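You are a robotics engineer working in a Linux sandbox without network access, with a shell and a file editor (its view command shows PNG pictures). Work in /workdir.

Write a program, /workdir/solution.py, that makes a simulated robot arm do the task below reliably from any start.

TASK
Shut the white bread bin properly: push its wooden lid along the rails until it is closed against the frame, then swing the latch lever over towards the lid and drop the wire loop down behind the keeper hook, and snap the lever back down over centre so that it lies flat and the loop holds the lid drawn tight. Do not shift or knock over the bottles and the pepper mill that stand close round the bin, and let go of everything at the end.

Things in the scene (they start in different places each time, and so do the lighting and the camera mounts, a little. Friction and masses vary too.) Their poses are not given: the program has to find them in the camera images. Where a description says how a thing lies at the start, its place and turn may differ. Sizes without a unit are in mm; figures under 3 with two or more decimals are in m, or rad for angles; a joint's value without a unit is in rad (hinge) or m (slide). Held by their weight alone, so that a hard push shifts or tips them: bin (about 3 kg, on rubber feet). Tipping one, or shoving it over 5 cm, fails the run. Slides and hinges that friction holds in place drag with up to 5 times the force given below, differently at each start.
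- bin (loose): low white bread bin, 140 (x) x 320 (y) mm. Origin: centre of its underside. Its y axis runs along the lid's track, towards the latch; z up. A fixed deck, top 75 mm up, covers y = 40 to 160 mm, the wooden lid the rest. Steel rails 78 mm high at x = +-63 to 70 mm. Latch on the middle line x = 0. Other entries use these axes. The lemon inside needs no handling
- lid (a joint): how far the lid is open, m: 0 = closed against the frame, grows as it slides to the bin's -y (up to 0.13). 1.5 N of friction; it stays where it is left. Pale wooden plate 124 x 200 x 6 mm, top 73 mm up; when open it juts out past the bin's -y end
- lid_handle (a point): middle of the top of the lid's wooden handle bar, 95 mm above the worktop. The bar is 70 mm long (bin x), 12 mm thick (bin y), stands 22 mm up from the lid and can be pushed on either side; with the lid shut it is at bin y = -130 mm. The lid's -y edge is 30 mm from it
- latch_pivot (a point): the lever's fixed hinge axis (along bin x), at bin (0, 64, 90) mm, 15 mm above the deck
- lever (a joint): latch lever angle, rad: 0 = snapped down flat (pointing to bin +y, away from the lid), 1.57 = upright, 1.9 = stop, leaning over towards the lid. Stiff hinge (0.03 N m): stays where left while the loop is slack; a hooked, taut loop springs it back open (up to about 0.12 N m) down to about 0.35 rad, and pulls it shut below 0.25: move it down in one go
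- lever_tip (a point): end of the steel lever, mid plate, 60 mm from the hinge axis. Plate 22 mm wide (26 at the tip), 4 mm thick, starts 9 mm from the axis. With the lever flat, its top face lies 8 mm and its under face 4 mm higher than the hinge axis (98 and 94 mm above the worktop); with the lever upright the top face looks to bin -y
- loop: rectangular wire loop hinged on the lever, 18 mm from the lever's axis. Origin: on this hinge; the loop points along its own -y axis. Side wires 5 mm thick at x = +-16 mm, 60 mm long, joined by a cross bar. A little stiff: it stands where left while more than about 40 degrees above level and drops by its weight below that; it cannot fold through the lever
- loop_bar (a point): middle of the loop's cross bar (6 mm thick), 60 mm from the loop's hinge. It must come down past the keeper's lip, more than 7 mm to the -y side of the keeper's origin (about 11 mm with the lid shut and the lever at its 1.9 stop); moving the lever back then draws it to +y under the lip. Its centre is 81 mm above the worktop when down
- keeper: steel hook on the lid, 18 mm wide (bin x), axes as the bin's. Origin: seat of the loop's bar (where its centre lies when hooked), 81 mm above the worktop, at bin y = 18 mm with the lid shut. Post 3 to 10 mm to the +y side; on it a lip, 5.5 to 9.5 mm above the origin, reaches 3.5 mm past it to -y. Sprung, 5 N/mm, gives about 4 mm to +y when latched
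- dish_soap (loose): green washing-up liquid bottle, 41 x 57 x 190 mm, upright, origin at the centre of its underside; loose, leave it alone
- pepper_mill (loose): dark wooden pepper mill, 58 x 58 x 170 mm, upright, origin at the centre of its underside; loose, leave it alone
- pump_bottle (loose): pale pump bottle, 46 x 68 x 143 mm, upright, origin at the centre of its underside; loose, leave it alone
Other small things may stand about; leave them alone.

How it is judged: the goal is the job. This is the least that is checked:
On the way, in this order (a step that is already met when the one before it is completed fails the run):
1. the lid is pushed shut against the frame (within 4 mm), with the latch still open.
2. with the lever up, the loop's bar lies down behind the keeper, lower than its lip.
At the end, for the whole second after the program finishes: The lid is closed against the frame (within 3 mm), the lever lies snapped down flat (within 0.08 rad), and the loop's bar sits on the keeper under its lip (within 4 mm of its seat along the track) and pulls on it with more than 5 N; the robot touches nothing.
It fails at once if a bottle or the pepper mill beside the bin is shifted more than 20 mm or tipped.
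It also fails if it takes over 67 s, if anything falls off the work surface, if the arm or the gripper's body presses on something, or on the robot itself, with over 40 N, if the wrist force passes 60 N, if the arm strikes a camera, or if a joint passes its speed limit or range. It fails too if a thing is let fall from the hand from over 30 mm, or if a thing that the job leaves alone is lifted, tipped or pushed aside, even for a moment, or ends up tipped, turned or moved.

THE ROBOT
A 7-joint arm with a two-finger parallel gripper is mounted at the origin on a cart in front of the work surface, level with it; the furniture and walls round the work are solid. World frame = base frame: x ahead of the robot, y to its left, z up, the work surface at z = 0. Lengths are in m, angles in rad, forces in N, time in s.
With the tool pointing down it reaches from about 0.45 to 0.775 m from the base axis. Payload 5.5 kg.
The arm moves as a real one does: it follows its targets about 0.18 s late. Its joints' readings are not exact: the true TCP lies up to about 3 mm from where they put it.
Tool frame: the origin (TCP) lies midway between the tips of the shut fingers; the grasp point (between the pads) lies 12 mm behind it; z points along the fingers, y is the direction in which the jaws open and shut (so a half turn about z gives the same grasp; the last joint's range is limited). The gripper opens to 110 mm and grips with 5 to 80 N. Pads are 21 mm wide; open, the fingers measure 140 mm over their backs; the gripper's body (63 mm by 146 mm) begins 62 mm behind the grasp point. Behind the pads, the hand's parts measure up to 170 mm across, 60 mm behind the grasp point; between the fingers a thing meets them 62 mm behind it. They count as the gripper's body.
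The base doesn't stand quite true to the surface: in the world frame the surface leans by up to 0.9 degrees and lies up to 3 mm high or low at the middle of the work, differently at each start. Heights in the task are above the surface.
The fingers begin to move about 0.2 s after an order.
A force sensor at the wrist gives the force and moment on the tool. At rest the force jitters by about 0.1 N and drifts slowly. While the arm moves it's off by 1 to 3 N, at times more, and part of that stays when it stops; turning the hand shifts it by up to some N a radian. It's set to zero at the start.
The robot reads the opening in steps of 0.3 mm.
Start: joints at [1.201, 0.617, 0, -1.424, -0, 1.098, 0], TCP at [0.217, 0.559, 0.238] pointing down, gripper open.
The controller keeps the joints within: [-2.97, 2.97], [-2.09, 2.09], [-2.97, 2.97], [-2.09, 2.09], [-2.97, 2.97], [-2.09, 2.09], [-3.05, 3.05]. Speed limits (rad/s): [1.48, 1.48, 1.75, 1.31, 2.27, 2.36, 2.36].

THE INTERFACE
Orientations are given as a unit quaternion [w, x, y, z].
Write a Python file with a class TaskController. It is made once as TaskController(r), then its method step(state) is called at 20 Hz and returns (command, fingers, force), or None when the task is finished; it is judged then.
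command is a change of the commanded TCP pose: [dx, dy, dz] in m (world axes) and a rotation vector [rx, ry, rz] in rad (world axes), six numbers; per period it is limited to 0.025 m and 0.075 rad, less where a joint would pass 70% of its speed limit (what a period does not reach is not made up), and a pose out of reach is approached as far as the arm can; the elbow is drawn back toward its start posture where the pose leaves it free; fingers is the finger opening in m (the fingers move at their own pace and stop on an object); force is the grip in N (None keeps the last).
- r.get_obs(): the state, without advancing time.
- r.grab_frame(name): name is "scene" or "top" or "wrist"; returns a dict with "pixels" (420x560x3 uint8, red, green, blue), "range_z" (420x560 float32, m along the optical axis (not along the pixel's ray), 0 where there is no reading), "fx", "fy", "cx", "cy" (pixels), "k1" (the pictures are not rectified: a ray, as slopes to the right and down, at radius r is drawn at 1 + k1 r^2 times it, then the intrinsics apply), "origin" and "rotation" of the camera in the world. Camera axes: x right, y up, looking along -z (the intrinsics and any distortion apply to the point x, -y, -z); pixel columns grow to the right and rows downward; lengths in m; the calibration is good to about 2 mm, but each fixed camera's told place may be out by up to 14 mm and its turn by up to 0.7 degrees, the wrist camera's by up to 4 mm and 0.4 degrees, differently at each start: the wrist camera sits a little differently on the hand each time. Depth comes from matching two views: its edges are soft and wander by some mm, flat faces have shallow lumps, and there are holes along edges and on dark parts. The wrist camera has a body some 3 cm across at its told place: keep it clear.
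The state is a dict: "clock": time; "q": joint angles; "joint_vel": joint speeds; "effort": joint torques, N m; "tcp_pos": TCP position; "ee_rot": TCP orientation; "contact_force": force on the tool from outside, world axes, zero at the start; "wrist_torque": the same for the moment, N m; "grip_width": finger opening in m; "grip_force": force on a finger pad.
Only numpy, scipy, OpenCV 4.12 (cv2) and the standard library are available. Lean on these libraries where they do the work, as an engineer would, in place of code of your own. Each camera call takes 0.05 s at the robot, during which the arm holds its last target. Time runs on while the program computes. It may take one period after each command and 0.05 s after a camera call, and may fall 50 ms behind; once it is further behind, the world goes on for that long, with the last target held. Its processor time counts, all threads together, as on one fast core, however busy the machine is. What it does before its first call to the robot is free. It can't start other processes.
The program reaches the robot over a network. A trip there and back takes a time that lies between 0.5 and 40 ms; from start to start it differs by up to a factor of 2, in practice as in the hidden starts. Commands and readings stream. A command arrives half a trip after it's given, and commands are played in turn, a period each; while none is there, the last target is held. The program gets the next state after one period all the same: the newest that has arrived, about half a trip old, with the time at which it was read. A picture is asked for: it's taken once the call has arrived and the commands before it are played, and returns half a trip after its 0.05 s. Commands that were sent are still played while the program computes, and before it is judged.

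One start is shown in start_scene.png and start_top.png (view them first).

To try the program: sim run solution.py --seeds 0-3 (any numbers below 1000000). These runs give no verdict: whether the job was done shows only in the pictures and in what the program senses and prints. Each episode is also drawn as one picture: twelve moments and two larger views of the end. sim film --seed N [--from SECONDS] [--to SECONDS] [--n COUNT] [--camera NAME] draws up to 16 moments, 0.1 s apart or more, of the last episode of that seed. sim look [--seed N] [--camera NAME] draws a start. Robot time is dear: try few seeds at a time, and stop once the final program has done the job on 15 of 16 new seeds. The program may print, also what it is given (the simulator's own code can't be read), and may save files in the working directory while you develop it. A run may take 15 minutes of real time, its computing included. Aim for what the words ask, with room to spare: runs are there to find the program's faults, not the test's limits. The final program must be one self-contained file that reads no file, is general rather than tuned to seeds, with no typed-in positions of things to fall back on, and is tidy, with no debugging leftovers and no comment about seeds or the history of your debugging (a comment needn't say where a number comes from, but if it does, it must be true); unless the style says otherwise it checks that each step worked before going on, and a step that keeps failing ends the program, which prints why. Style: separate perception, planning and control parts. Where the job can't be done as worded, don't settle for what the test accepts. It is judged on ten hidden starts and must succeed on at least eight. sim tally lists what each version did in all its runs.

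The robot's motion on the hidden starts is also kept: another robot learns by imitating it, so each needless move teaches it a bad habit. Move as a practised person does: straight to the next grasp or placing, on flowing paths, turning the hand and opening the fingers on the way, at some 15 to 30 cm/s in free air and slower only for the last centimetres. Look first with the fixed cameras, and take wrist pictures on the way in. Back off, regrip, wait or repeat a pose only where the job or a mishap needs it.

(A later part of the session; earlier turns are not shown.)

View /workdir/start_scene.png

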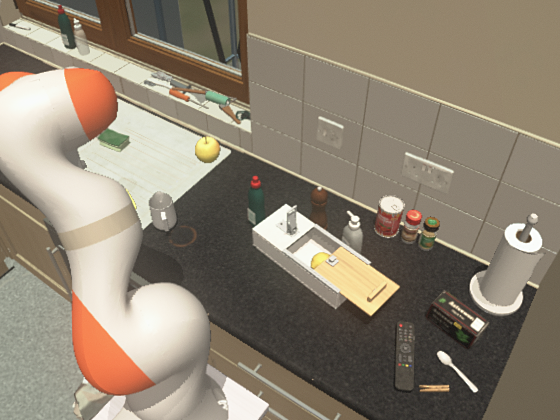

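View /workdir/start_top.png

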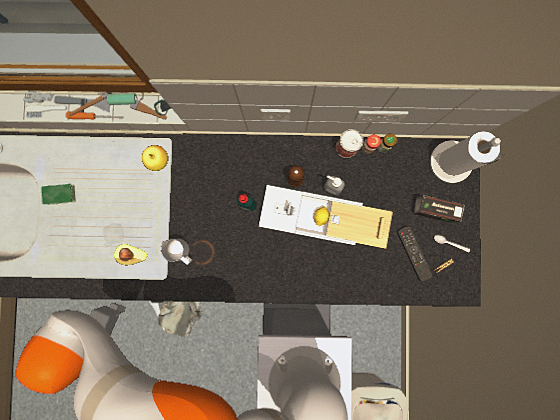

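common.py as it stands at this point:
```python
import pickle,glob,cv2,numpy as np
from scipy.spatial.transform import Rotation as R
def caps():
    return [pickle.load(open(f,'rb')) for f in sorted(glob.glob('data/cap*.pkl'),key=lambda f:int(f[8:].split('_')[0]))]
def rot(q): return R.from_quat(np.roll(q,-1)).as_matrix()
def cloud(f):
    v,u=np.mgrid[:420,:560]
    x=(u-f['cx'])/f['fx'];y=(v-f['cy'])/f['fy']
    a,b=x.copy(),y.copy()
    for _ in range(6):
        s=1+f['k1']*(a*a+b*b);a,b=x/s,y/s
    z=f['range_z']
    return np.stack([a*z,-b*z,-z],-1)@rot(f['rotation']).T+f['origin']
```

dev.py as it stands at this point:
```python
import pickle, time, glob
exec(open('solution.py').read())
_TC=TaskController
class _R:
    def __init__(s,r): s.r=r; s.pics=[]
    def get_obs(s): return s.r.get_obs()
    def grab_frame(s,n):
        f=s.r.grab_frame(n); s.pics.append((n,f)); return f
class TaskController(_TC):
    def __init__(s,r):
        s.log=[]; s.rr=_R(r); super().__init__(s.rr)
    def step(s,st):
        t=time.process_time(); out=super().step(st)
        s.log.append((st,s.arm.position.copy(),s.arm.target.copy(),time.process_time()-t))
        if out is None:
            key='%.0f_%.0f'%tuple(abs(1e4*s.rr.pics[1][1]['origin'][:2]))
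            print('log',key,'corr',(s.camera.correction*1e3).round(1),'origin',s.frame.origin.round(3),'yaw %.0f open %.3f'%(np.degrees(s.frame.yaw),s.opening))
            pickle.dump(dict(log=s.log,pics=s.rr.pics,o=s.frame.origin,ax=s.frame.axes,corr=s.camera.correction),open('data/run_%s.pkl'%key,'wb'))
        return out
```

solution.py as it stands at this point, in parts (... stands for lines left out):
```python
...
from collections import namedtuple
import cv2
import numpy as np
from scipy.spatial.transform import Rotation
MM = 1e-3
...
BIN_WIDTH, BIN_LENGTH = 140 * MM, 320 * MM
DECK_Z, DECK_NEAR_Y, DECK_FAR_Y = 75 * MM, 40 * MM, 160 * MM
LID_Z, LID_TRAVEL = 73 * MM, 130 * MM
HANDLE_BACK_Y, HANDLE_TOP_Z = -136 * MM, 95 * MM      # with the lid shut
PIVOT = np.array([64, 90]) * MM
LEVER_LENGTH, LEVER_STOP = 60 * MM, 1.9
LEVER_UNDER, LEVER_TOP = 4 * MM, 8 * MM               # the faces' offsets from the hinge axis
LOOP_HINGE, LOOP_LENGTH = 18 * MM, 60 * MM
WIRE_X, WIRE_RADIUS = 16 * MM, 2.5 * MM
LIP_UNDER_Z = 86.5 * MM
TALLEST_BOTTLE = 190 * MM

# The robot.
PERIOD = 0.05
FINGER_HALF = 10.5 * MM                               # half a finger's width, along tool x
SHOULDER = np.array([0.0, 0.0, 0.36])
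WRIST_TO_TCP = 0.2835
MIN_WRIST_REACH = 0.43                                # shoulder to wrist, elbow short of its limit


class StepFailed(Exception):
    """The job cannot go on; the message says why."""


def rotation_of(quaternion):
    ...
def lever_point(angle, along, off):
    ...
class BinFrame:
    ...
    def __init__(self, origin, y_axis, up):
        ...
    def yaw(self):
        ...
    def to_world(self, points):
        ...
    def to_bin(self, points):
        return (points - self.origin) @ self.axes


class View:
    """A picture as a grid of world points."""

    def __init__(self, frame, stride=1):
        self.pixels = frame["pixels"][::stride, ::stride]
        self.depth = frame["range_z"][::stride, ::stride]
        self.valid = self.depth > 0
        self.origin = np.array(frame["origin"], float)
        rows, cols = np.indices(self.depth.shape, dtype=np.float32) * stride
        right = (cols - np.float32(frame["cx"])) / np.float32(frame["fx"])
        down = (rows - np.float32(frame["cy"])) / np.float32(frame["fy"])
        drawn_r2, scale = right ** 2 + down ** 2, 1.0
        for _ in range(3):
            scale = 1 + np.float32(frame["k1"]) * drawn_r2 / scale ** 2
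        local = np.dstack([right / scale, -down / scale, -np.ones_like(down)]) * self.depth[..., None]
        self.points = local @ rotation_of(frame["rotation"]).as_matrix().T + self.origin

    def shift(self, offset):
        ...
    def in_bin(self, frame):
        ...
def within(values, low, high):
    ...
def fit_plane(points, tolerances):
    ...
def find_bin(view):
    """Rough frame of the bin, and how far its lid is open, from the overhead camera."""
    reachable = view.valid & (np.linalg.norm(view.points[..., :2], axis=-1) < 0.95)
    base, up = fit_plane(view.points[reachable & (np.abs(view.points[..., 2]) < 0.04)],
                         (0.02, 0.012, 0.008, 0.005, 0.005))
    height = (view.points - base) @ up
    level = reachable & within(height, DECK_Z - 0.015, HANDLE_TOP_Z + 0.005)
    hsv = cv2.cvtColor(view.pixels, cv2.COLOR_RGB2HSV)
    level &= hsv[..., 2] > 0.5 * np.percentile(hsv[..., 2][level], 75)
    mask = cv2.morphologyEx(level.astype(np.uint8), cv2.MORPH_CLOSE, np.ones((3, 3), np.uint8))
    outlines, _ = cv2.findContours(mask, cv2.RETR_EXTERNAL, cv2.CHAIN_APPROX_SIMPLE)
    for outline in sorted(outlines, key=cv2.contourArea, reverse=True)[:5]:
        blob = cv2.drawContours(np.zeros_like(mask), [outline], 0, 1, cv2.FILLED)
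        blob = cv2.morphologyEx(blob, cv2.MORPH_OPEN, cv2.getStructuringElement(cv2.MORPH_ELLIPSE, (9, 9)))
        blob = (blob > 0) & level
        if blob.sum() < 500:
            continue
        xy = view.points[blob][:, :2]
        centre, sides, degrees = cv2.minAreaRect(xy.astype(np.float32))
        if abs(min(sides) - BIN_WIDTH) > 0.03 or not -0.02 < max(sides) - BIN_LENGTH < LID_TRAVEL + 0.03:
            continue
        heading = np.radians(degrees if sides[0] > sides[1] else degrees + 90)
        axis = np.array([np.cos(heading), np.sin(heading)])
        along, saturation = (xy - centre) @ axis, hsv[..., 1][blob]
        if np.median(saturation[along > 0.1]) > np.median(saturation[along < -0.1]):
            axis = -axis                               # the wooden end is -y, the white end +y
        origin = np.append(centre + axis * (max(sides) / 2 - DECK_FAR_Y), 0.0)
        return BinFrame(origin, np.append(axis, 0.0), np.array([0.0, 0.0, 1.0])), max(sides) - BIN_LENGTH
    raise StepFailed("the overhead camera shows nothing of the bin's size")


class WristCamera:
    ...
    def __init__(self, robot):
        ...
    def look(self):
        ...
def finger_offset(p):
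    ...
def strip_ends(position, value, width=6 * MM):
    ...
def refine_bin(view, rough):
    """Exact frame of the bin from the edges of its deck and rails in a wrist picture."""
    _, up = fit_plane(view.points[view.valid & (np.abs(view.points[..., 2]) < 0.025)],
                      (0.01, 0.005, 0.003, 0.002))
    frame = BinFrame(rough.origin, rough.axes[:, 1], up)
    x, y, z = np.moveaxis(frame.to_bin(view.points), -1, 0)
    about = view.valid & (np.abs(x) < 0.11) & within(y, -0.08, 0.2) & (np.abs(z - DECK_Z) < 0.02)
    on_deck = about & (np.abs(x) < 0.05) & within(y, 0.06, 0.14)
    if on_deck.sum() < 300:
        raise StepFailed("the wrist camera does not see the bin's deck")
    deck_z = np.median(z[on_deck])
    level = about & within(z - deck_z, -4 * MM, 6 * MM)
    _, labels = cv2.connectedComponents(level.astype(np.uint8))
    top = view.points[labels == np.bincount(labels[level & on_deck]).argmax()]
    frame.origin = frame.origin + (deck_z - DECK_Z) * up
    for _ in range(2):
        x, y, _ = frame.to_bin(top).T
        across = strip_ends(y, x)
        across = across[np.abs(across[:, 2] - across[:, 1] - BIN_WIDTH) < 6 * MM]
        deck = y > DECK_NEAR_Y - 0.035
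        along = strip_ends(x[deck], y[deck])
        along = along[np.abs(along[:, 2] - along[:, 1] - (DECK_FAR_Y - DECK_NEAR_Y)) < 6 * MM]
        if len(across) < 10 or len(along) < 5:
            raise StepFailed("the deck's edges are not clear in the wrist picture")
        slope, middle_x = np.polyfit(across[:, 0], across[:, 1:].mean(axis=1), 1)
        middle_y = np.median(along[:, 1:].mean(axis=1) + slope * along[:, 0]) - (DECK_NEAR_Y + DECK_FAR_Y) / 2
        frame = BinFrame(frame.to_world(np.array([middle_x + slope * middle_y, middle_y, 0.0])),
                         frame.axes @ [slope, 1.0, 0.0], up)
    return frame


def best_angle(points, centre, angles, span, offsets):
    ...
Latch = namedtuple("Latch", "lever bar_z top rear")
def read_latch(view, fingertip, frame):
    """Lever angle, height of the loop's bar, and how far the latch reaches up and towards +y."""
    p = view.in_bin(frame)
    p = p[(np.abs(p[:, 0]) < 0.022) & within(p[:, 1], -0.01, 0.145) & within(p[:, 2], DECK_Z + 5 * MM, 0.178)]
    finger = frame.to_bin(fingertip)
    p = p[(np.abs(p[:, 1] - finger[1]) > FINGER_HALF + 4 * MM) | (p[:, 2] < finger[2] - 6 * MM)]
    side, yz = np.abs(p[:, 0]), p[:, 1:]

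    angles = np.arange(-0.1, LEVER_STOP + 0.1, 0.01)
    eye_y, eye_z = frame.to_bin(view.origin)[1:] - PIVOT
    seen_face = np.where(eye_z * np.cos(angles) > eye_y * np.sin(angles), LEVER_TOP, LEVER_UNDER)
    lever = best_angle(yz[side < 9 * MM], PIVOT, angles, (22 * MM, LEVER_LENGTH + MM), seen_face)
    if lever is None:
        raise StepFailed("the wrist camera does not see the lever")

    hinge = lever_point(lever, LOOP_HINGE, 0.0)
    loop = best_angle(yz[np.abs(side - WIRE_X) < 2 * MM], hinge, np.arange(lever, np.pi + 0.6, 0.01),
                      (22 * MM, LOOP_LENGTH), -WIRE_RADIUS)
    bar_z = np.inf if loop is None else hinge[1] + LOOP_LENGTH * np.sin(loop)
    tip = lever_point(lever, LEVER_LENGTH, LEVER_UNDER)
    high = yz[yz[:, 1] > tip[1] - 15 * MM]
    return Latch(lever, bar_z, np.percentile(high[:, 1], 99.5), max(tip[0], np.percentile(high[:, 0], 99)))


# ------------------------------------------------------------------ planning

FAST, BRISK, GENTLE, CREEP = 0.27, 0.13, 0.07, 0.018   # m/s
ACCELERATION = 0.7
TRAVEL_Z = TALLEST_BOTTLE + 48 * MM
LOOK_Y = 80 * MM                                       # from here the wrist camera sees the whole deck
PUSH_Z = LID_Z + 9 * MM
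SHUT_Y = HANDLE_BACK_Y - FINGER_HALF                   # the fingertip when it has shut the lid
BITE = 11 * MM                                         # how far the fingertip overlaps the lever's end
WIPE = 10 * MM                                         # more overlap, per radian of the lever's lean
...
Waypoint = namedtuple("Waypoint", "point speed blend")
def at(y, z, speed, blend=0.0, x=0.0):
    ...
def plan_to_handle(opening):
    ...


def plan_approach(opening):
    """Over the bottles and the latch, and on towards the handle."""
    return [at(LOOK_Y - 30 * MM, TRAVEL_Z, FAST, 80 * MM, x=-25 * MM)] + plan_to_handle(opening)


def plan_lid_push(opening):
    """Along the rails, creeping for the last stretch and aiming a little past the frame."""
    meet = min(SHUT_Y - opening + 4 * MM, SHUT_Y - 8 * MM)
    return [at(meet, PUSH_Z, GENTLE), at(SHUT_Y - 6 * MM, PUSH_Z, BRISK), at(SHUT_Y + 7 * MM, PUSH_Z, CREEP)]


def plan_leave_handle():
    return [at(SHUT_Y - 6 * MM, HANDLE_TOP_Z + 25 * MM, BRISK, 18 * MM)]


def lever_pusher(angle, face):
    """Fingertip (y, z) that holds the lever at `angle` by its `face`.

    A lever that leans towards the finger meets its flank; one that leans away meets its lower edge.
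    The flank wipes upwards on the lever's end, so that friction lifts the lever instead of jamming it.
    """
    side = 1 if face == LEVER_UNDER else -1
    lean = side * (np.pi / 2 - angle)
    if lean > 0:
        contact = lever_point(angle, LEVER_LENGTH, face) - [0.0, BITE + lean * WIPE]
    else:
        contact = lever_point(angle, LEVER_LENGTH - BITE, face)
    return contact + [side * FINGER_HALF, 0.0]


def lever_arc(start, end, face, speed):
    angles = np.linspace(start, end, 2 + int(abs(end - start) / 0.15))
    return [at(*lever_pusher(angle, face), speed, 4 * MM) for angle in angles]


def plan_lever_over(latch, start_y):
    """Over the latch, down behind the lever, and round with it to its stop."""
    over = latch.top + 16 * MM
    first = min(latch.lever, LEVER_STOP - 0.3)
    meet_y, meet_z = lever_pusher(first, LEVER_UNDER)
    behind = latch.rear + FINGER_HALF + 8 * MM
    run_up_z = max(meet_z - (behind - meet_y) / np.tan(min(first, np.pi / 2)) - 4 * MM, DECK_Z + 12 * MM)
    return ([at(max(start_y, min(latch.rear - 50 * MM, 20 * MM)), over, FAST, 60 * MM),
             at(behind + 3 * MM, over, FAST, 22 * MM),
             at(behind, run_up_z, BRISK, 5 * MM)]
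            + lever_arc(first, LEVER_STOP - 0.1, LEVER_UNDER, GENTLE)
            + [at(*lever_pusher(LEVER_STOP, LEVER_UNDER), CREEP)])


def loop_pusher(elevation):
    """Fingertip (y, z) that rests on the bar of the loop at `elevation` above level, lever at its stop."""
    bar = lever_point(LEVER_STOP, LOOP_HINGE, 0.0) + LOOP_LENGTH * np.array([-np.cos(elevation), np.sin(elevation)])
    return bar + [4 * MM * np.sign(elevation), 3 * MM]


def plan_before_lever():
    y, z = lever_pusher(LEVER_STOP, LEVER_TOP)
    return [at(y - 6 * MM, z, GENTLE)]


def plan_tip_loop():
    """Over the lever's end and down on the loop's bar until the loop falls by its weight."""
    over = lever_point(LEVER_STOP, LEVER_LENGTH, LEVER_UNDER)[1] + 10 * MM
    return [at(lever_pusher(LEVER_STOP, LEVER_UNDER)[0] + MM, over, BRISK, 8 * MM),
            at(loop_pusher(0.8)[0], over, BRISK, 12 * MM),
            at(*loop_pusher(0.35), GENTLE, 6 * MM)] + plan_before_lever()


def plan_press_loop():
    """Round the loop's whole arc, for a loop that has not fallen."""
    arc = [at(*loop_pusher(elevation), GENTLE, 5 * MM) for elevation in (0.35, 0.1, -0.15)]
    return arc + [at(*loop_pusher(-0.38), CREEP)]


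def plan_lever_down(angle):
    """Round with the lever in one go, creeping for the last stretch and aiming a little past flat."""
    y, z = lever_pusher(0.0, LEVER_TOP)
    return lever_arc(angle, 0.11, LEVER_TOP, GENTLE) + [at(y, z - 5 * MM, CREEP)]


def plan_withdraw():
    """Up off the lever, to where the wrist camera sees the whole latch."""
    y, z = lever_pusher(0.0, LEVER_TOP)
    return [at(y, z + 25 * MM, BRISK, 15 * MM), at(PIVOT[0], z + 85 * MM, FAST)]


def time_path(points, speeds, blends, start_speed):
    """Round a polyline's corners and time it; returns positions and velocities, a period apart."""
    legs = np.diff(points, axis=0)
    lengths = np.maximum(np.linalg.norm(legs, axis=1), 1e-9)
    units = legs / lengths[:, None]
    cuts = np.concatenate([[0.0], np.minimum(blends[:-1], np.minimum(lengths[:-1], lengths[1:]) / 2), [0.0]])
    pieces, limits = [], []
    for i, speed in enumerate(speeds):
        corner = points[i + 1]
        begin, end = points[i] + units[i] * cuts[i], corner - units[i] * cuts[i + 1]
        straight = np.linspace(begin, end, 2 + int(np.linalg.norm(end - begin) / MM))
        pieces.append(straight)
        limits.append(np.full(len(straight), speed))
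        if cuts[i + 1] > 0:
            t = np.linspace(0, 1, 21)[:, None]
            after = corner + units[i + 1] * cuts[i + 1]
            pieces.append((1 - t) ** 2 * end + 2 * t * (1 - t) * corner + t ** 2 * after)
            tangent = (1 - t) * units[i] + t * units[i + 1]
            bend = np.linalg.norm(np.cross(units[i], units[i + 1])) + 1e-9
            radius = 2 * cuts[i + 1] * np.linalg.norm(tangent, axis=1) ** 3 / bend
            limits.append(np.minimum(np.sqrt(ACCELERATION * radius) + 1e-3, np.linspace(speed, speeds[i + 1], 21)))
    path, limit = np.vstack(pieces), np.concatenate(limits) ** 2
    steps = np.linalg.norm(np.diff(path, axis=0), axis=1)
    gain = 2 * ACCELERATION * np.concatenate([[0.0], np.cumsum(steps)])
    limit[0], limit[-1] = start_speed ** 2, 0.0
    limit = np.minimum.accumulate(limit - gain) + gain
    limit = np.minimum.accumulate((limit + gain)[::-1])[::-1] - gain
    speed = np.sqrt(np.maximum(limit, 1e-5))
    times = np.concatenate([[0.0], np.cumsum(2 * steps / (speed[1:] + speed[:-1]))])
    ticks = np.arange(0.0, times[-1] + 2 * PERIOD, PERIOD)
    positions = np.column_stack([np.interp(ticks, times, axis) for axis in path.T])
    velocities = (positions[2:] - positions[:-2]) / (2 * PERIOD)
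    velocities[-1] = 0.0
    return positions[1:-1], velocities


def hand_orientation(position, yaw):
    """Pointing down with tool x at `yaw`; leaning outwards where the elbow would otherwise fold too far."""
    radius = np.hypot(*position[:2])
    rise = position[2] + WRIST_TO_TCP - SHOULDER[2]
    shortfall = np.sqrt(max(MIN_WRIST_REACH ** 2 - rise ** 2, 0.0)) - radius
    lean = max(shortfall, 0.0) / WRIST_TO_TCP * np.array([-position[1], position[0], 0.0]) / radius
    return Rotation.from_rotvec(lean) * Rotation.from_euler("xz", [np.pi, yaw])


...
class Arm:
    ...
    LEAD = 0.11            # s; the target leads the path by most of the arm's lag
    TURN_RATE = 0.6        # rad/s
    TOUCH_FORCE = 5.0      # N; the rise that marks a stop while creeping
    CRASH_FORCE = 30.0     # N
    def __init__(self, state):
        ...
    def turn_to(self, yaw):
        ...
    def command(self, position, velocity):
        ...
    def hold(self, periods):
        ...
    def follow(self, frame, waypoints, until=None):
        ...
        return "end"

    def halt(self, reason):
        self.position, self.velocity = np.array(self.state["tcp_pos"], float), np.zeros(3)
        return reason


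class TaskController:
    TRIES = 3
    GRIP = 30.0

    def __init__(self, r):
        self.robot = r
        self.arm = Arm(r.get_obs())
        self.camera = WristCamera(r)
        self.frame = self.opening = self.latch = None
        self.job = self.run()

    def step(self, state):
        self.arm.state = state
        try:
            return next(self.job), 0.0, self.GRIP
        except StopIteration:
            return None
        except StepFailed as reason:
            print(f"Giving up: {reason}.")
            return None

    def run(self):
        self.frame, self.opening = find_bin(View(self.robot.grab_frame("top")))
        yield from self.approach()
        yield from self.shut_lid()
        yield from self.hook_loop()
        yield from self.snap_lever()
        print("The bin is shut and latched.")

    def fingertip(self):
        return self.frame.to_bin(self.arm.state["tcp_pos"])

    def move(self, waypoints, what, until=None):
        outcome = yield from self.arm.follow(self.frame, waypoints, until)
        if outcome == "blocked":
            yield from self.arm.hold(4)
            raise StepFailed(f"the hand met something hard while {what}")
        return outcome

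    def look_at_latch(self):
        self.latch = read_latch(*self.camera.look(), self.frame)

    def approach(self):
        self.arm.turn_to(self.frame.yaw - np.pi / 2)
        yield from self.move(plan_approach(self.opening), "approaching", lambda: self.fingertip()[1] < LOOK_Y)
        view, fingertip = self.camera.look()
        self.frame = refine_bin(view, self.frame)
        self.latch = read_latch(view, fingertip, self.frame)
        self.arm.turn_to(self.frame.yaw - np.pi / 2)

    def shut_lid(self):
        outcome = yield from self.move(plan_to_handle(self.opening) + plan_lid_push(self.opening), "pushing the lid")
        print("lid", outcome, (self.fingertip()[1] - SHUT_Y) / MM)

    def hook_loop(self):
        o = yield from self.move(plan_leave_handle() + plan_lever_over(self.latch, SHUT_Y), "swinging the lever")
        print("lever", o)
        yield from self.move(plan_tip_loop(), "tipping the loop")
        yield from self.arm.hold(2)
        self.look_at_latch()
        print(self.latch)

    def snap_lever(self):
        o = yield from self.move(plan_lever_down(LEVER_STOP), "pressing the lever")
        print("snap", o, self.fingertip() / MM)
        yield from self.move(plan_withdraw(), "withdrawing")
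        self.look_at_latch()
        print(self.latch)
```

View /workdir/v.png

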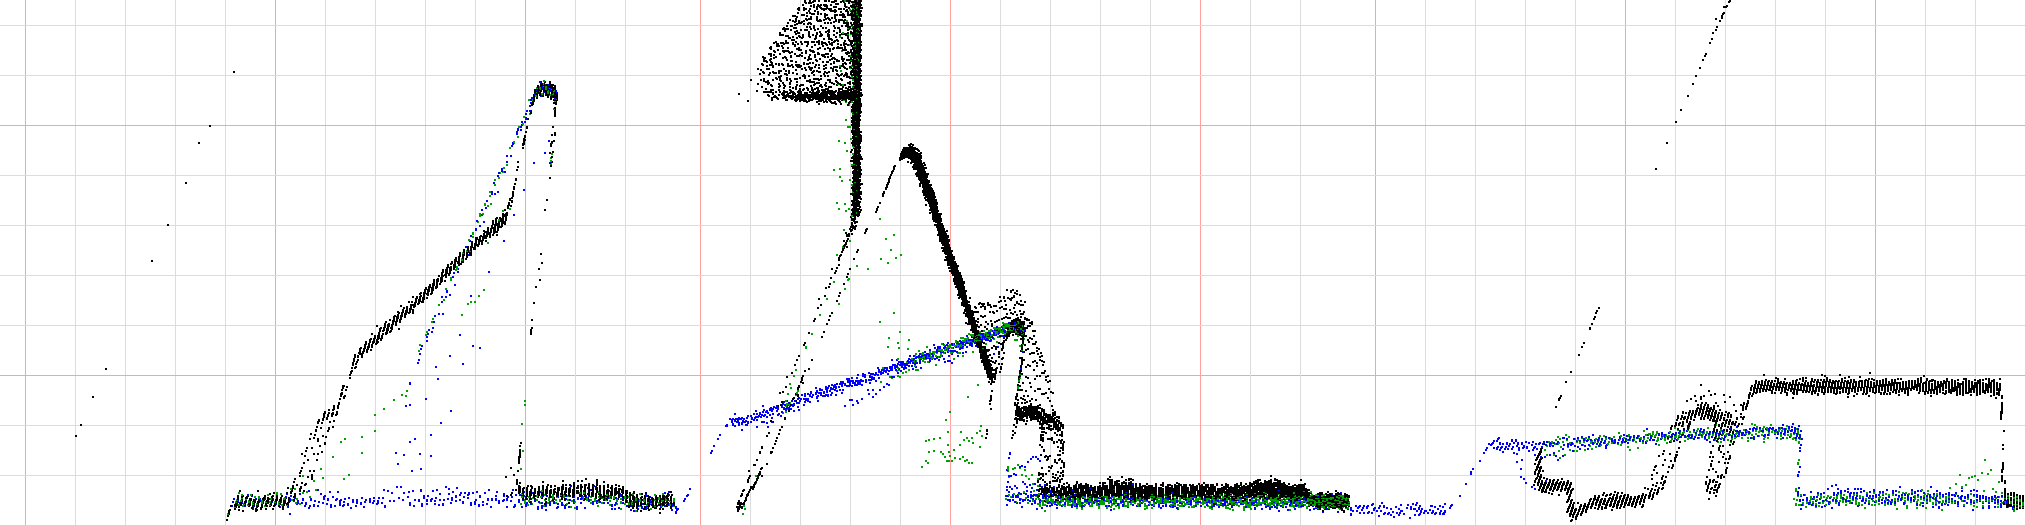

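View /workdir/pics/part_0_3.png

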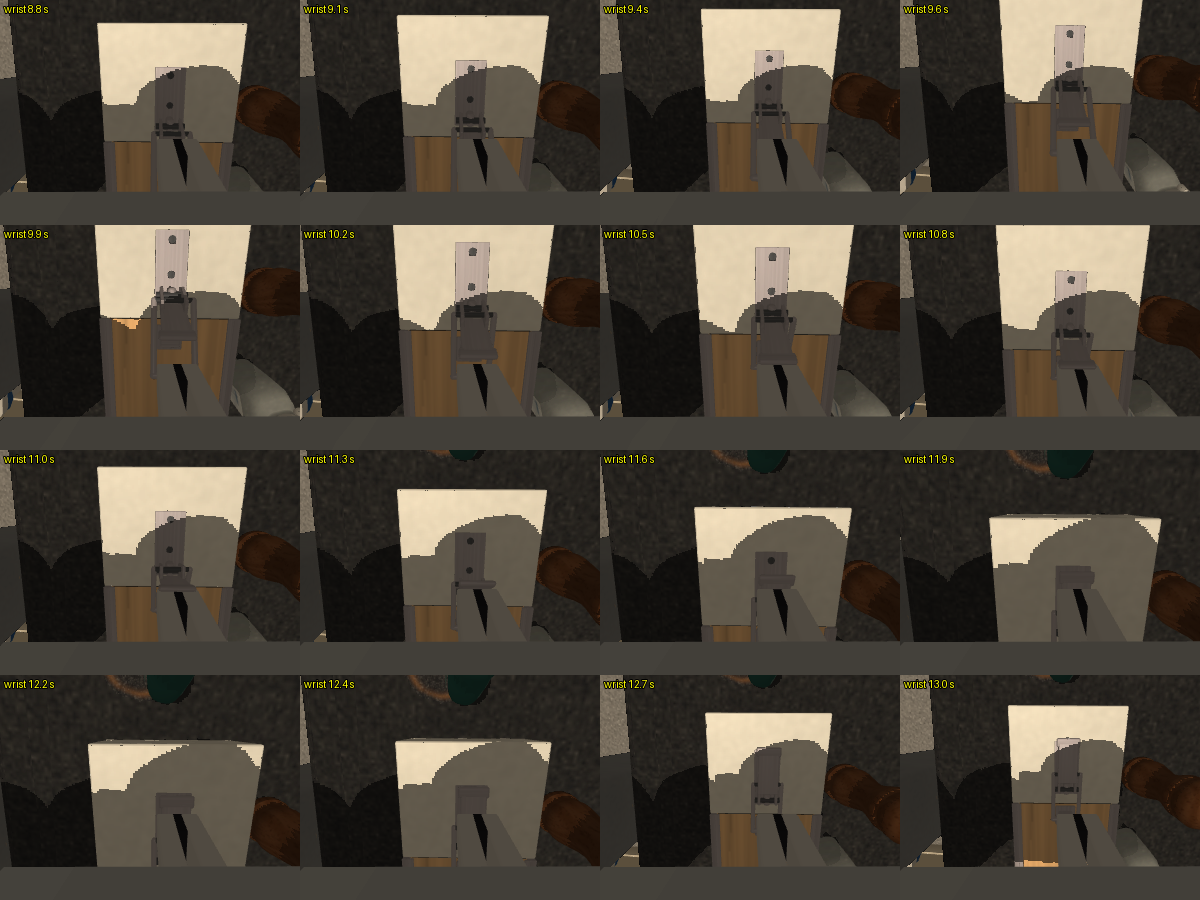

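```bash
cd /workdir; python3 - <<'E'
s=open('solution.py').read()
s=s.replace("LOOP_HINGE, LOOP_LENGTH = 18 * MM, 60 * MM","LOOP_HINGE = (17.6 * MM, -3.8 * MM)                   # along the lever, and off it\nLOOP_LENGTH = 60 * MM")
s=s.replace("LOOP_HINGE, 0.0)","*LOOP_HINGE)")
open('solution.py','w').write(s)
E
cat dev.py > dev2.py; cat >> dev2.py <<'E'
    def look_at_latch(s):
        for i in range(1):
            super().look_at_latch()
    def hook_loop(self):
        o = yield from self.move(plan_leave_handle() + plan_lever_over(self.latch, SHUT_Y), "swinging the lever")
        print(np.round(self.latch,3),"lever", o, self.fingertip()*1e3)
        yield from self.move(plan_tip_loop(), "tipping the loop")
        for i in range(7):
            self.look_at_latch()
            print(self.arm.state['clock'],np.round(self.latch,4))
            yield from self.arm.hold(1)
E
sim run dev2.py --seeds 5,7,9
```

```text
seed 5: ran (12.99 s)
  peaks (forces smoothed over 0.04 s; joint_speed as a share of its limit): {'wrist_N': 30.22, 'joint_speed': 0.42}
  printed:
    lid touch 0.12287565090440822
    [1.31  0.165 0.169 0.076] lever touch [1.33404349e-01 5.59486344e+01 1.35534532e+02]
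    8.3583 [1.88   0.1104 0.1456 0.0471]
    8.4667 [1.88   0.0967 0.1457 0.0473]
    8.5667 [1.88   0.0841 0.1457 0.0472]
    8.675 [1.88   0.0803 0.1458 0.0471]
    8.775 [1.88   0.0803 0.1455 0.0471]
    8.8833 [1.88   0.0803 0.1456 0.0471]
    8.9833 [1.88   0.0803 0.1455 0.0473]
    snap touch [2.00406850e-02 1.02002269e+02 9.81614793e+01]
    Latch(lever=np.float64(-0.01000000000000005), bar_z=np.float64(0.0831208863296305), top=np.float64(0.1739652005616414), rear=np.float64(0.12490570769709428))
    The bin is shut and latched.
    log 4909_831 corr [ 2.6  1.1 -0.7] origin [0.473 0.209 0.001] yaw -11 open 0.067
seed 7: ran (15.14 s)
  peaks (forces smoothed over 0.04 s; joint_speed as a share of its limit): {'wrist_N': 25.28, 'joint_speed': 0.51}
  printed:
    lid touch 0.4981043920641304
    [0.54  0.148 0.15  0.117] lever end [4.08857553e-02 5.55385865e+01 1.35360792e+02]
    10.4583 [1.89   0.1068 0.1453 0.0465]
    10.5667 [1.89   0.0932 0.1456 0.0467]
    10.6667 [1.89   0.0803 0.1453 0.0465]
    10.775 [1.89   0.0798 0.1455 0.0466]
    10.875 [1.89   0.0798 0.1456 0.0465]
    10.9833 [1.89   0.0798 0.1456 0.0464]
    11.0833 [1.89   0.0798 0.1454 0.0466]
    snap touch [4.87167282e-02 1.02114516e+02 9.74023433e+01]
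    Latch(lever=np.float64(-0.01000000000000005), bar_z=np.float64(0.0831208863296305), top=np.float64(0.1726148419214201), rear=np.float64(0.12403699935833659))
    The bin is shut and latched.
    log 4991_933 corr [-0.1 -1.1  1. ] origin [0.626 0.154 0.004] yaw -14 open 0.090
seed 9: ran (14.07 s)
  peaks (forces smoothed over 0.04 s; joint_speed as a share of its limit): {'wrist_N': 24.1, 'joint_speed': 0.46}
  printed:
    lid touch -0.0665274514295433
    [1.39  0.166 0.17  0.071] lever touch [-2.21094159e-02  5.58007290e+01  1.35379857e+02]
    9.375 [1.88   0.1122 0.1461 0.0472]
    9.4833 [1.88   0.0967 0.1461 0.0472]
    9.6 [1.88   0.0825 0.1463 0.0472]
    9.7083 [1.88   0.0808 0.1462 0.0472]
    9.825 [1.88   0.0803 0.1461 0.0471]
    9.9333 [1.88   0.0808 0.1462 0.0473]
    10.05 [1.88   0.0808 0.146  0.0471]
    snap touch [-9.21084903e-03  1.02012649e+02  9.81931389e+01]
    Latch(lever=np.float64(-5.551115123125783e-17), bar_z=np.float64(0.08329669339789515), top=np.float64(0.17349597900010585), rear=np.float64(0.12487194107965754))
    The bin is shut and latched.
    log 5078_1092 corr [-0.2  1.7  1.5] origin [ 0.592  0.066 -0.   ] yaw 15 open 0.101
seed 5 drawn, picture: /workdir/pics/film_18_5.png
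seed 7 drawn, picture: /workdir/pics/film_18_7.png
seed 9 drawn, picture: /workdir/pics/film_18_9.png
3 run
```

```bash
cd /workdir; python3 - <<'E'
s=open('solution.py').read()
def rep(a,b):
    global s
    assert s.count(a)==1,(a,s.count(a)); s=s.replace(a,b)
# perception
rep('''    def __init__(self, frame, stride=1):
        self.pixels = frame["pixels"][::stride, ::stride]
        self.depth = frame["range_z"][::stride, ::stride]
''','''    def __init__(self, frame):
        self.pixels = frame["pixels"]
        self.depth = frame["range_z"]
''')
rep("dtype=np.float32) * stride","dtype=np.float32)")
a=s.index("    level = reachable & within(height");b=s.index("        if blob.sum() < 500")
s=s[:a]+'''    level = reachable & within(height, DECK_Z - 0.02, HANDLE_TOP_Z + 0.005)
    hsv = cv2.cvtColor(view.pixels, cv2.COLOR_RGB2HSV)
    mask = cv2.morphologyEx(level.astype(np.uint8), cv2.MORPH_CLOSE, np.ones((3, 3), np.uint8))
    outlines, _ = cv2.findContours(mask, cv2.RETR_EXTERNAL, cv2.CHAIN_APPROX_SIMPLE)
    cv2.drawContours(mask, outlines, -1, 1, cv2.FILLED)
    mask = cv2.morphologyEx(mask, cv2.MORPH_OPEN, cv2.getStructuringElement(cv2.MORPH_ELLIPSE, (11, 11)))
    count, labels = cv2.connectedComponents(mask)
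    for label in range(1, count):
        blob = (labels == label) & level
'''+s[b:]
# planning
rep("FAST, BRISK, GENTLE, CREEP = 0.27, 0.13, 0.07, 0.018   # m/s\nACCELERATION = 0.7","FAST, BRISK, GENTLE, SLOW = 0.27, 0.13, 0.07, 0.035     # m/s\nCREEP, PRESS = 0.016, 0.008                            # m/s, up to a stop: sideways, and downwards\nACCELERATION = 0.7                                     # m/s^2")
rep("[at(*lever_pusher(LEVER_STOP, LEVER_UNDER), CREEP)]","[at(*lever_pusher(LEVER_STOP - 0.02, LEVER_UNDER), CREEP)]")
rep('''def plan_before_lever():
    y, z = lever_pusher(LEVER_STOP, LEVER_TOP)
    return [at(y - 6 * MM, z, GENTLE)]''','''def plan_before_lever(speed):
    """Just short of the lever's top face, ready to push it back."""
    y, z = lever_pusher(LEVER_STOP, LEVER_TOP)
    return [at(y - 6 * MM, z, speed)]''')
rep("at(*loop_pusher(0.35), GENTLE, 6 * MM)] + plan_before_lever()","at(*loop_pusher(0.3), GENTLE, 6 * MM)] + plan_before_lever(SLOW)")
a=s.index("def plan_lid_push");b=s.index("def lever_pusher")
s=s[:a]+'''def plan_lid_home():
    """The last stretch, aiming a little past the frame."""
    return [at(SHUT_Y + 7 * MM, PUSH_Z, CREEP)]


def plan_lid_push(opening):
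    """Up to the handle and along the rails with it."""
    meet = min(SHUT_Y - opening + 4 * MM, SHUT_Y - 8 * MM)
    return [at(meet, PUSH_Z, GENTLE), at(SHUT_Y - 5 * MM, PUSH_Z, BRISK)] + plan_lid_home()


def plan_leave_handle():
    return [at(SHUT_Y - 6 * MM, HANDLE_TOP_Z + 25 * MM, BRISK, 18 * MM)]


'''+s[b:]
rep('''def plan_lever_over(latch, start_y):
    """Over the latch, down behind the lever, and round with it to its stop."""''','''def plan_lever_over(latch):
    """From the lid's side over the latch, down behind the lever, and round with it to its stop."""''')
rep("at(max(start_y, min(latch.rear - 50 * MM, 20 * MM)), over, FAST, 60 * MM)","at(15 * MM, over, FAST, 60 * MM)")
rep('''    return arc + [at(*loop_pusher(-0.38), CREEP)]''','''    return arc + [at(*loop_pusher(-0.3), SLOW), at(*loop_pusher(-0.43), PRESS)]


def plan_leave_loop():
    return [at(*loop_pusher(0.3), GENTLE, 10 * MM)] + plan_before_lever(GENTLE)''')
rep('''    return lever_arc(angle, 0.11, LEVER_TOP, GENTLE) + [at(y, z - 5 * MM, CREEP)]''','''    return (lever_arc(angle, 0.15, LEVER_TOP, GENTLE)
            + [at(y, z + 3.5 * MM, SLOW), at(y, z - 4 * MM, PRESS)])


def plan_lever_down_again(latch):
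    """From above, onto a lever that has not stayed down."""
    angle = min(latch.lever + 0.25, LEVER_STOP)
    y, _ = lever_pusher(angle, LEVER_TOP)
    tip_z = lever_point(latch.lever, LEVER_LENGTH, LEVER_TOP)[1]
    return [at(y, tip_z + 30 * MM, BRISK, 15 * MM)] + plan_lever_down(angle)''')
a=s.index("class TaskController")
s=s[:a]+'''class TaskController:
    TRIES = 3
    GRIP = 30.0            # N, holding the fingers shut
    SHUT_WITHIN = 4 * MM
    LEVER_OVER, LEVER_FLAT = 1.75, 0.06

    def __init__(self, r):
        self.robot = r
        self.camera = WristCamera(r)
        self.arm = Arm(r.get_obs())
        self.frame = self.opening = self.latch = None
        self.job = self.run()

    def step(self, state):
        self.arm.state = state
        try:
            return next(self.job), 0.0, self.GRIP
        except StopIteration:
            print("The bin is shut and latched.")
        except StepFailed as reason:
            print(f"Giving up: {reason}.")
        return None

    def run(self):
        self.frame, self.opening = yield from self.observe(lambda: find_bin(View(self.robot.grab_frame("top"))))
        yield from self.approach()
        yield from self.shut_lid()
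        yield from self.hook_loop()
        yield from self.snap_lever()

    def fingertip(self):
        return self.frame.to_bin(self.arm.state["tcp_pos"])

    def loop_is_down(self):
        return self.latch.bar_z < LIP_UNDER_Z

    def move(self, waypoints, what, until=None):
        outcome = yield from self.arm.follow(self.frame, waypoints, until)
        if outcome == "blocked":
            yield from self.arm.hold(4)
            raise StepFailed(f"the hand met something hard while {what}")
        return outcome

    def observe(self, measure):
        """The result of `measure()`, which gets a few tries while the arm stays put."""
        for _ in range(self.TRIES - 1):
            try:
                return measure()
            except StepFailed:
                yield from self.arm.hold(3)
        return measure()

    def look_at_latch(self):
        self.latch = yield from self.observe(lambda: read_latch(*self.camera.look(), self.frame))

    def survey(self):
        view, fingertip = self.camera.look()
        self.frame = refine_bin(view, self.frame)
        self.latch = read_latch(view, fingertip, self.frame)

    def approach(self):
        """Head for the handle, and measure the bin and its latch while passing over them."""
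        self.arm.turn_to(self.frame.yaw - np.pi / 2)
        yield from self.move(plan_approach(self.opening), "approaching the bin",
                             until=lambda: self.fingertip()[1] < LOOK_Y and abs(self.fingertip()[0]) < BIN_WIDTH)
        try:
            self.survey()
        except StepFailed:
            yield from self.move(plan_second_look(), "going for a second look")
            yield from self.observe(self.survey)
        self.arm.turn_to(self.frame.yaw - np.pi / 2)

    def shut_lid(self):
        """Push until the frame stops the lid where it should."""
        path = plan_to_handle(self.opening) + plan_lid_push(self.opening)
        for _ in range(self.TRIES):
            outcome = yield from self.move(path, "pushing the lid")
            gap = SHUT_Y - self.fingertip()[1]
            if outcome == "touch" and gap < self.SHUT_WITHIN:
                return
            path = plan_lid_home()
        yield from self.move(plan_leave_handle(), "leaving the lid")
        raise StepFailed(f"the lid did not stop against the frame (the push ended {gap / MM:.0f} mm short of it)")

    def hook_loop(self):
        """Swing the lever over and tip the loop, until its bar is seen lying below the keeper's lip."""
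        lead_in = plan_leave_handle()
        for _ in range(self.TRIES):
            yield from self.move(lead_in + plan_lever_over(self.latch), "swinging the lever over")
            yield from self.move(plan_tip_loop(), "tipping the loop")
            for fall_time in (4, 4):
                yield from self.arm.hold(fall_time)
                yield from self.look_at_latch()
                if self.loop_is_down():
                    break
            if self.latch.lever > self.LEVER_OVER and not self.loop_is_down():
                yield from self.move(plan_press_loop(), "pressing the loop down")
                yield from self.move(plan_leave_loop(), "leaving the loop")
                yield from self.look_at_latch()
            if self.latch.lever > np.pi / 2 and self.loop_is_down():
                return
            lead_in = []
        raise StepFailed("the loop would not go down behind the keeper")

    def snap_lever(self):
        """Push the lever back and down, let go, and see that it lies flat with the loop under the lip."""
        path = plan_lever_down(LEVER_STOP)
        for _ in range(self.TRIES):
            yield from self.move(path, "pressing the lever down")
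            yield from self.move(plan_withdraw(), "letting go of the lever")
            yield from self.look_at_latch()
            if not self.loop_is_down():
                raise StepFailed("the loop came off the keeper as the lever went down")
            if self.latch.lever < self.LEVER_FLAT:
                return
            path = plan_lever_down_again(self.latch)
        raise StepFailed(f"the lever would not stay down (it stands at {self.latch.lever:.2f} rad)")
'''
rep('''            for fall_time in (4, 4):
                yield from self.arm.hold(fall_time)''','''            for _ in range(2):
                yield from self.arm.hold(self.FALL_PERIODS)''')
rep("    SHUT_WITHIN","    FALL_PERIODS = 3       # for the loop to finish falling\n    SHUT_WITHIN") if False else None
s=s.replace("    SHUT_WITHIN = 4 * MM\n","    FALL_PERIODS = 3       # for the loop to finish falling\n    SHUT_WITHIN = 4 * MM\n")
rep('''def plan_lid_home''','''def plan_second_look():
    return [at(LOOK_Y, TRAVEL_Z + 50 * MM, BRISK)]


def plan_lid_home''')
open('solution.py','w').write(s)
E
cat > t.py <<'E'
from common import *
import solution as S, time
for i,d in enumerate(caps()):
    t=time.process_time();f,op=S.find_bin(S.View(d['top']));print(i,f.origin.round(3),np.degrees(f.yaw).round(1),round(op,3),round(time.process_time()-t,3))
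# joint speeds of the commanded targets, elbow in plane
st0=caps()[0]['obs']
def ik(p,Rm):
    w=p-Rm[:,2]*.2835-[0,0,.36];q1=np.arctan2(w[1],w[0]);r=np.hypot(w[0],w[1]);d=np.linalg.norm(w)
    q4=np.arccos(np.clip((d*d-.42**2-.16)/(2*.42*.4),-1,1));q2=np.arctan2(r,w[2])-np.arctan2(.4*np.sin(q4),.42+.4*np.cos(q4))
    a=R.from_matrix(R.from_euler('ZY',[q1,q2+q4]).as_matrix().T@Rm).as_euler('ZYZ')
    return np.r_[q1,q2,q4,a]
lim=np.array([1.48,1.48,1.31,2.27,2.36,2.36])
rng=np.random.default_rng(0)
res=[]
for k in range(150):
    o=np.array([rng.uniform(.44,.66),rng.uniform(-.03,.24),0]);y=rng.uniform(-.5,.5);op=rng.uniform(.05,.13)
    F=S.BinFrame(o,np.array([-np.sin(y),np.cos(y),0]),np.array([0,0,1.]))
    arm=S.Arm(dict(st0));arm.turn_to(y-np.pi/2);Q=[]
    th=rng.uniform(.5,1.45);L=S.Latch(th,0,.168,S.lever_point(th,.06,.004)[0])
    for path in (S.plan_approach(op)+S.plan_lid_push(op),S.plan_leave_handle()+S.plan_lever_over(L),S.plan_tip_loop(),S.plan_lever_down(1.9),S.plan_withdraw()):
        for c in arm.follow(F,path): Q.append(ik(arm.target,arm.orientation.as_matrix()))
    Q=np.array(Q);v=abs(np.diff(np.unwrap(Q,axis=0),axis=0))/.05/lim
    res.append(np.r_[o[:2],y,op,v.max(0),v.max(1).argmax(),abs(Q).max(0)[[2,4,5]],np.linalg.norm(F.to_world(np.array([0,-.17-op,0])))])
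res=np.array(res);np.set_printoptions(suppress=True,precision=2,linewidth=150)
print(res[np.argsort(-res[:,4:10].max(1))[:25]]);print(res.max(0))
E
OMP_NUM_THREADS=1 OPENBLAS_NUM_THREADS=1 python3 t.py
```

```text
0 [0.569 0.096 0.   ] -25.7 0.058 0.027
1 [0.453 0.069 0.   ] 23.1 0.084 0.023
2 [0.502 0.104 0.   ] -21.2 0.085 0.022
3 [0.477 0.101 0.   ] 4.2 0.118 0.021
4 [0.539 0.2   0.   ] -22.0 0.12 0.021
5 [0.47  0.213 0.   ] -11.5 0.068 0.023
6 [0.503 0.075 0.   ] -6.2 0.058 0.023
7 [0.628 0.158 0.   ] -14.0 0.093 0.022
8 [0.477 0.107 0.   ] 14.4 0.061 0.022
9 [0.605 0.072 0.   ] 14.4 0.104 0.021
10 [0.572 0.01  0.   ] -18.5 0.072 0.021
11 [0.545 0.167 0.   ] -24.2 0.089 0.021
[[  0.65   0.01   0.47   0.12   0.36   1.08   2.38   0.     0.64   0.48  75.     1.72   1.64   2.35   0.82]
 [  0.64   0.23  -0.49   0.12   0.35   0.4    0.83   0.     0.24   0.19 137.     1.8    1.31   1.13   0.51]
 [  0.66   0.19  -0.38   0.12   0.35   0.38   0.81   0.     0.21   0.22 142.     1.65   1.36   1.33   0.56]
 [  0.59   0.22  -0.37   0.12   0.35   0.35   0.73   0.     0.2    0.22 137.     1.85   1.25   1.29   0.49]
 [  0.59   0.02   0.47   0.1    0.37   0.4    0.71   0.     0.2    0.49  67.     1.79   1.21   2.34   0.75]
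 [  0.64  -0.02   0.32   0.08   0.36   0.39   0.69   0.     0.18   0.48  70.     1.75   1.26   2.24   0.77]
 [  0.55   0.22  -0.43   0.12   0.36   0.36   0.68   0.     0.21   0.23 134.     2.02   1.17   1.23   0.43]
 [  0.65  -0.01   0.28   0.09   0.36   0.38   0.67   0.     0.18   0.47  70.     1.72   1.28   2.19   0.77]
 [  0.65   0.16   0.48   0.1    0.35   0.38   0.67   0.     0.17   0.46  61.     1.57   1.3    2.14   0.78]
 [  0.61   0.2   -0.37   0.09   0.35   0.34   0.66   0.     0.2    0.22 131.     1.78   1.23   1.29   0.52]
 [  0.57   0.23  -0.43   0.09   0.35   0.36   0.66   0.     0.21   0.21 126.     1.93   1.16   1.16   0.46]
 [  0.64   0.13  -0.46   0.11   0.35   0.34   0.64   0.     0.19   0.2  139.     1.74   1.23   1.34   0.53]
 [  0.55   0.02   0.47   0.12   0.39   0.37   0.64   0.     0.21   0.5   67.     1.86   1.13   2.38   0.72]
 [  0.57   0.     0.43   0.1    0.39   0.37   0.63   0.     0.2    0.49  67.     1.84   1.15   2.35   0.73]
 [  0.58   0.21  -0.33   0.06   0.35   0.34   0.63   0.     0.19   0.24 123.     1.82   1.19   1.26   0.5 ]
 [  0.5    0.22  -0.47   0.06   0.36   0.37   0.63   0.     0.22   0.23 119.     2.04   1.1    1.06   0.39]
 [  0.62   0.15   0.46   0.12   0.34   0.35   0.61   0.     0.17   0.46  62.     1.62   1.24   2.18   0.76]
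 [  0.6    0.2   -0.36   0.11   0.35   0.34   0.61   0.     0.2    0.22 132.     1.8    1.18   1.32   0.51]
 [  0.62  -0.03   0.36   0.05   0.37   0.36   0.6    0.     0.19   0.48  68.     1.79   1.18   2.26   0.74]
 [  0.65   0.09   0.45   0.05   0.34   0.36   0.6    0.     0.18   0.47  62.     1.64   1.23   2.16   0.76]
 [  0.59   0.02   0.44   0.08   0.37   0.36   0.6    0.     0.2    0.49  65.     1.79   1.14   2.29   0.72]
 [  0.57  -0.03   0.27   0.13   0.39   0.34   0.59   0.     0.19   0.48  71.     1.85   1.13   2.3    0.72]
 [  0.64   0.1    0.4    0.09   0.34   0.34   0.59   0.     0.17   0.47  64.     1.64   1.23   2.15   0.76]
 [  0.48   0.22  -0.41   0.05   0.37   0.36   0.58   0.     0.21   0.23 114.     2.04   1.1    1.11   0.4 ]
 [  0.66   0.04   0.33   0.06   0.35   0.35   0.58   0.     0.17   0.47  66.     1.67   1.23   2.14   0.76]]
[  0.66   0.24   0.5    0.13   0.46   1.08   2.38   0.     0.64   0.51 143.     2.04   1.64   2.38   0.82]
```

```bash
cd /workdir; python3 - <<'E'
s=open('solution.py').read()
def rep(a,b):
    global s
    assert s.count(a)==1,(a,s.count(a)); s=s.replace(a,b)
rep('''WRIST_TO_TCP = 0.2835
MIN_WRIST_REACH = 0.43                                # shoulder to wrist, elbow short of its limit
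''','''UPPER_ARM, FOREARM, WRIST_TO_TCP = 0.42, 0.40, 0.2835
WRIST_REACH = np.array([0.43, 0.78])                  # shoulder to wrist, with the elbow well within its range
ELBOW_RATE = 0.6                                      # rad/s
''')
rep('''def time_path(''','''def elbow_angle(positions):
    reach = np.clip(np.linalg.norm(positions + [0.0, 0.0, WRIST_TO_TCP] - SHOULDER, axis=1), *WRIST_REACH)
    return np.arccos((reach ** 2 - UPPER_ARM ** 2 - FOREARM ** 2) / (2 * UPPER_ARM * FOREARM))


def time_path(''')
rep('''    gain = 2 * ACC''','''    elbow_turns = np.abs(np.diff(elbow_angle(path)))
    limit[1:] = np.minimum(limit[1:], (ELBOW_RATE * (steps + 1e-9) / (elbow_turns + 1e-12)) ** 2)
    gain = 2 * ACC''')
a=s.index('    """Pointing down with');b=s.index("    return Rotation.from_rotvec(lean)")
s=s[:a]+'''    """Pointing down with tool x at `yaw`, leaning just enough to keep the wrist within its reach."""
    radius = np.hypot(*position[:2])
    rise = position[2] + WRIST_TO_TCP - SHOULDER[2]
    wrist_radius = np.clip(radius, *np.sqrt(np.maximum(WRIST_REACH ** 2 - rise ** 2, 0.0)))
    lean = (wrist_radius - radius) / WRIST_TO_TCP * np.array([-position[1], position[0], 0.0]) / radius
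'''+s[b:]
open('solution.py','w').write(s)
s=open('dev.py').read()
s=s.replace("    def step(s,st):",'''    def move(s,w,what,until=None):
        o=yield from super().move(w,what,until)
        if o!='end' or 'swing' in what or 'press' in what: print(' %.2f'%s.arm.state['clock'],what,o,(s.fingertip()*1e3).round(1))
        return o
    def look_at_latch(s):
        yield from super().look_at_latch(); print('   latch',np.round(s.latch,3))
    def survey(s):
        o=s.frame.origin; super().survey(); print('   survey',np.round(s.latch,3),((s.frame.origin-o)*1e3).round(0))
    def step(s,st):''')
open('dev.py','w').write(s)
E
OMP_NUM_THREADS=1 OPENBLAS_NUM_THREADS=1 python3 t.py | tail -26 | (head -5; tail -1); sim run dev.py --seeds 0-2,4,6
```

```text
[[  0.64   0.23  -0.49   0.12   0.35   0.4    0.6    0.     0.22   0.19  42.     1.8    1.31   1.13   0.51]
 [  0.66   0.19  -0.38   0.12   0.35   0.36   0.55   0.     0.2    0.22  45.     1.65   1.36   1.33   0.56]
 [  0.57   0.23  -0.43   0.09   0.35   0.36   0.54   0.     0.21   0.2   38.     1.93   1.16   1.16   0.46]
 [  0.55   0.22  -0.43   0.12   0.36   0.36   0.53   0.     0.21   0.23  37.     2.02   1.17   1.23   0.43]
 [  0.59   0.22  -0.37   0.12   0.35   0.35   0.53   0.     0.2    0.22  40.     1.85   1.25   1.29   0.49]
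seed 0: ran (13.83 s)
  peaks (forces smoothed over 0.04 s; joint_speed as a share of its limit): {'wrist_N': 13.33, 'joint_speed': 0.46}
  printed:
     2.11 approaching the bin until [-88.6  78.  237.8]
       survey [1.09  0.163 0.167 0.088] [-8. -2.  3.]
     5.07 pushing the lid touch [ 1.000e-01 -1.462e+02  8.190e+01]
     8.17 swinging the lever over end [  0.   56.2 135.6]
       latch [1.88  0.08  0.146 0.047]
     11.68 pressing the lever down touch [1.000e-01 1.027e+02 9.830e+01]
       latch [-0.01   0.083  0.174  0.125]
    The bin is shut and latched.
    log 5203_1017 corr [-2.2  1.3  1.6] origin [0.561 0.094 0.003] yaw -25 open 0.058
seed 1: ran (13.75 s)
  peaks (forces smoothed over 0.04 s; joint_speed as a share of its limit): {'wrist_N': 18.73, 'joint_speed': 0.5}
  printed:
     2.11 approaching the bin until [-23.3  75.6 234.9]
       survey [1.39  0.166 0.176 0.078] [ 10. -19.   2.]
     5.22 pushing the lid touch [   0.4 -146.3   82.2]
     8.07 swinging the lever over end [ -0.   56.  135.6]
       latch [1.88  0.081 0.146 0.047]
     11.58 pressing the lever down touch [  0.  102.6  98.3]
       latch [-0.     0.083  0.174  0.124]
    The bin is shut and latched.
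    log 5275_1072 corr [-1.7 -2.5  0.9] origin [0.463 0.05  0.002] yaw 23 open 0.084
seed 2: ran (13.69 s)
  peaks (forces smoothed over 0.04 s; joint_speed as a share of its limit): {'wrist_N': 16.91, 'joint_speed': 0.38}
  printed:
     2.01 approaching the bin until [-64.8  74.1 236.6]
       survey [1.31  0.166 0.17  0.076] [-8. -5.  0.]
     5.17 pushing the lid touch [   0.3 -146.4   82. ]
     7.92 swinging the lever over end [  0.   56.3 135.7]
       latch [1.88  0.079 0.146 0.047]
     11.53 pressing the lever down touch [1.000e-01 1.027e+02 9.750e+01]
       latch [-0.02   0.082  0.174  0.125]
    The bin is shut and latched.
    log 4992_794 corr [-3.   0.5  0.6] origin [0.494 0.099 0.   ] yaw -21 open 0.085
seed 4: ran (14.17 s)
  peaks (forces smoothed over 0.04 s; joint_speed as a share of its limit): {'wrist_N': 16.24, 'joint_speed': 0.46}
  printed:
     1.71 approaching the bin until [-96.2  78.9 237.9]
       survey [1.08  0.164 0.168 0.089] [  8. -12.   4.]
     5.36 pushing the lid touch [   0.2 -146.5   82. ]
     8.51 swinging the lever over end [  0.   56.  135.6]
       latch [1.89  0.08  0.146 0.046]
     12.02 pressing the lever down touch [1.000e-01 1.027e+02 9.830e+01]
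       latch [-0.01   0.083  0.173  0.124]
    The bin is shut and latched.
    log 5261_1068 corr [ 0.7  0.1 -2.5] origin [0.547 0.188 0.004] yaw -21 open 0.120
seed 6: ran (14.45 s)
  peaks (forces smoothed over 0.04 s; joint_speed as a share of its limit): {'wrist_N': 16.93, 'joint_speed': 0.36}
  printed:
     2.16 approaching the bin until [-44.3  68.3 234.5]
       survey [0.67  0.152 0.154 0.114] [1. 4. 4.]
     4.88 pushing the lid touch [   0.3 -146.3   82. ]
     8.78 swinging the lever over end [  0.   56.2 135.6]
       latch [1.88  0.08  0.146 0.047]
     12.28 pressing the lever down touch [  0.  102.5  98.3]
       latch [-0.     0.083  0.174  0.124]
    The bin is shut and latched.
    log 5104_812 corr [-0.3  1.4  2.7] origin [0.505 0.079 0.004] yaw -6 open 0.058
seed 0 drawn, picture: /workdir/pics/film_23_0.png
seed 1 drawn, picture: /workdir/pics/film_23_1.png
seed 2 drawn, picture: /workdir/pics/film_23_2.png
seed 4 drawn, picture: /workdir/pics/film_23_4.png
seed 6 drawn, picture: /workdir/pics/film_23_6.png
5 run
```

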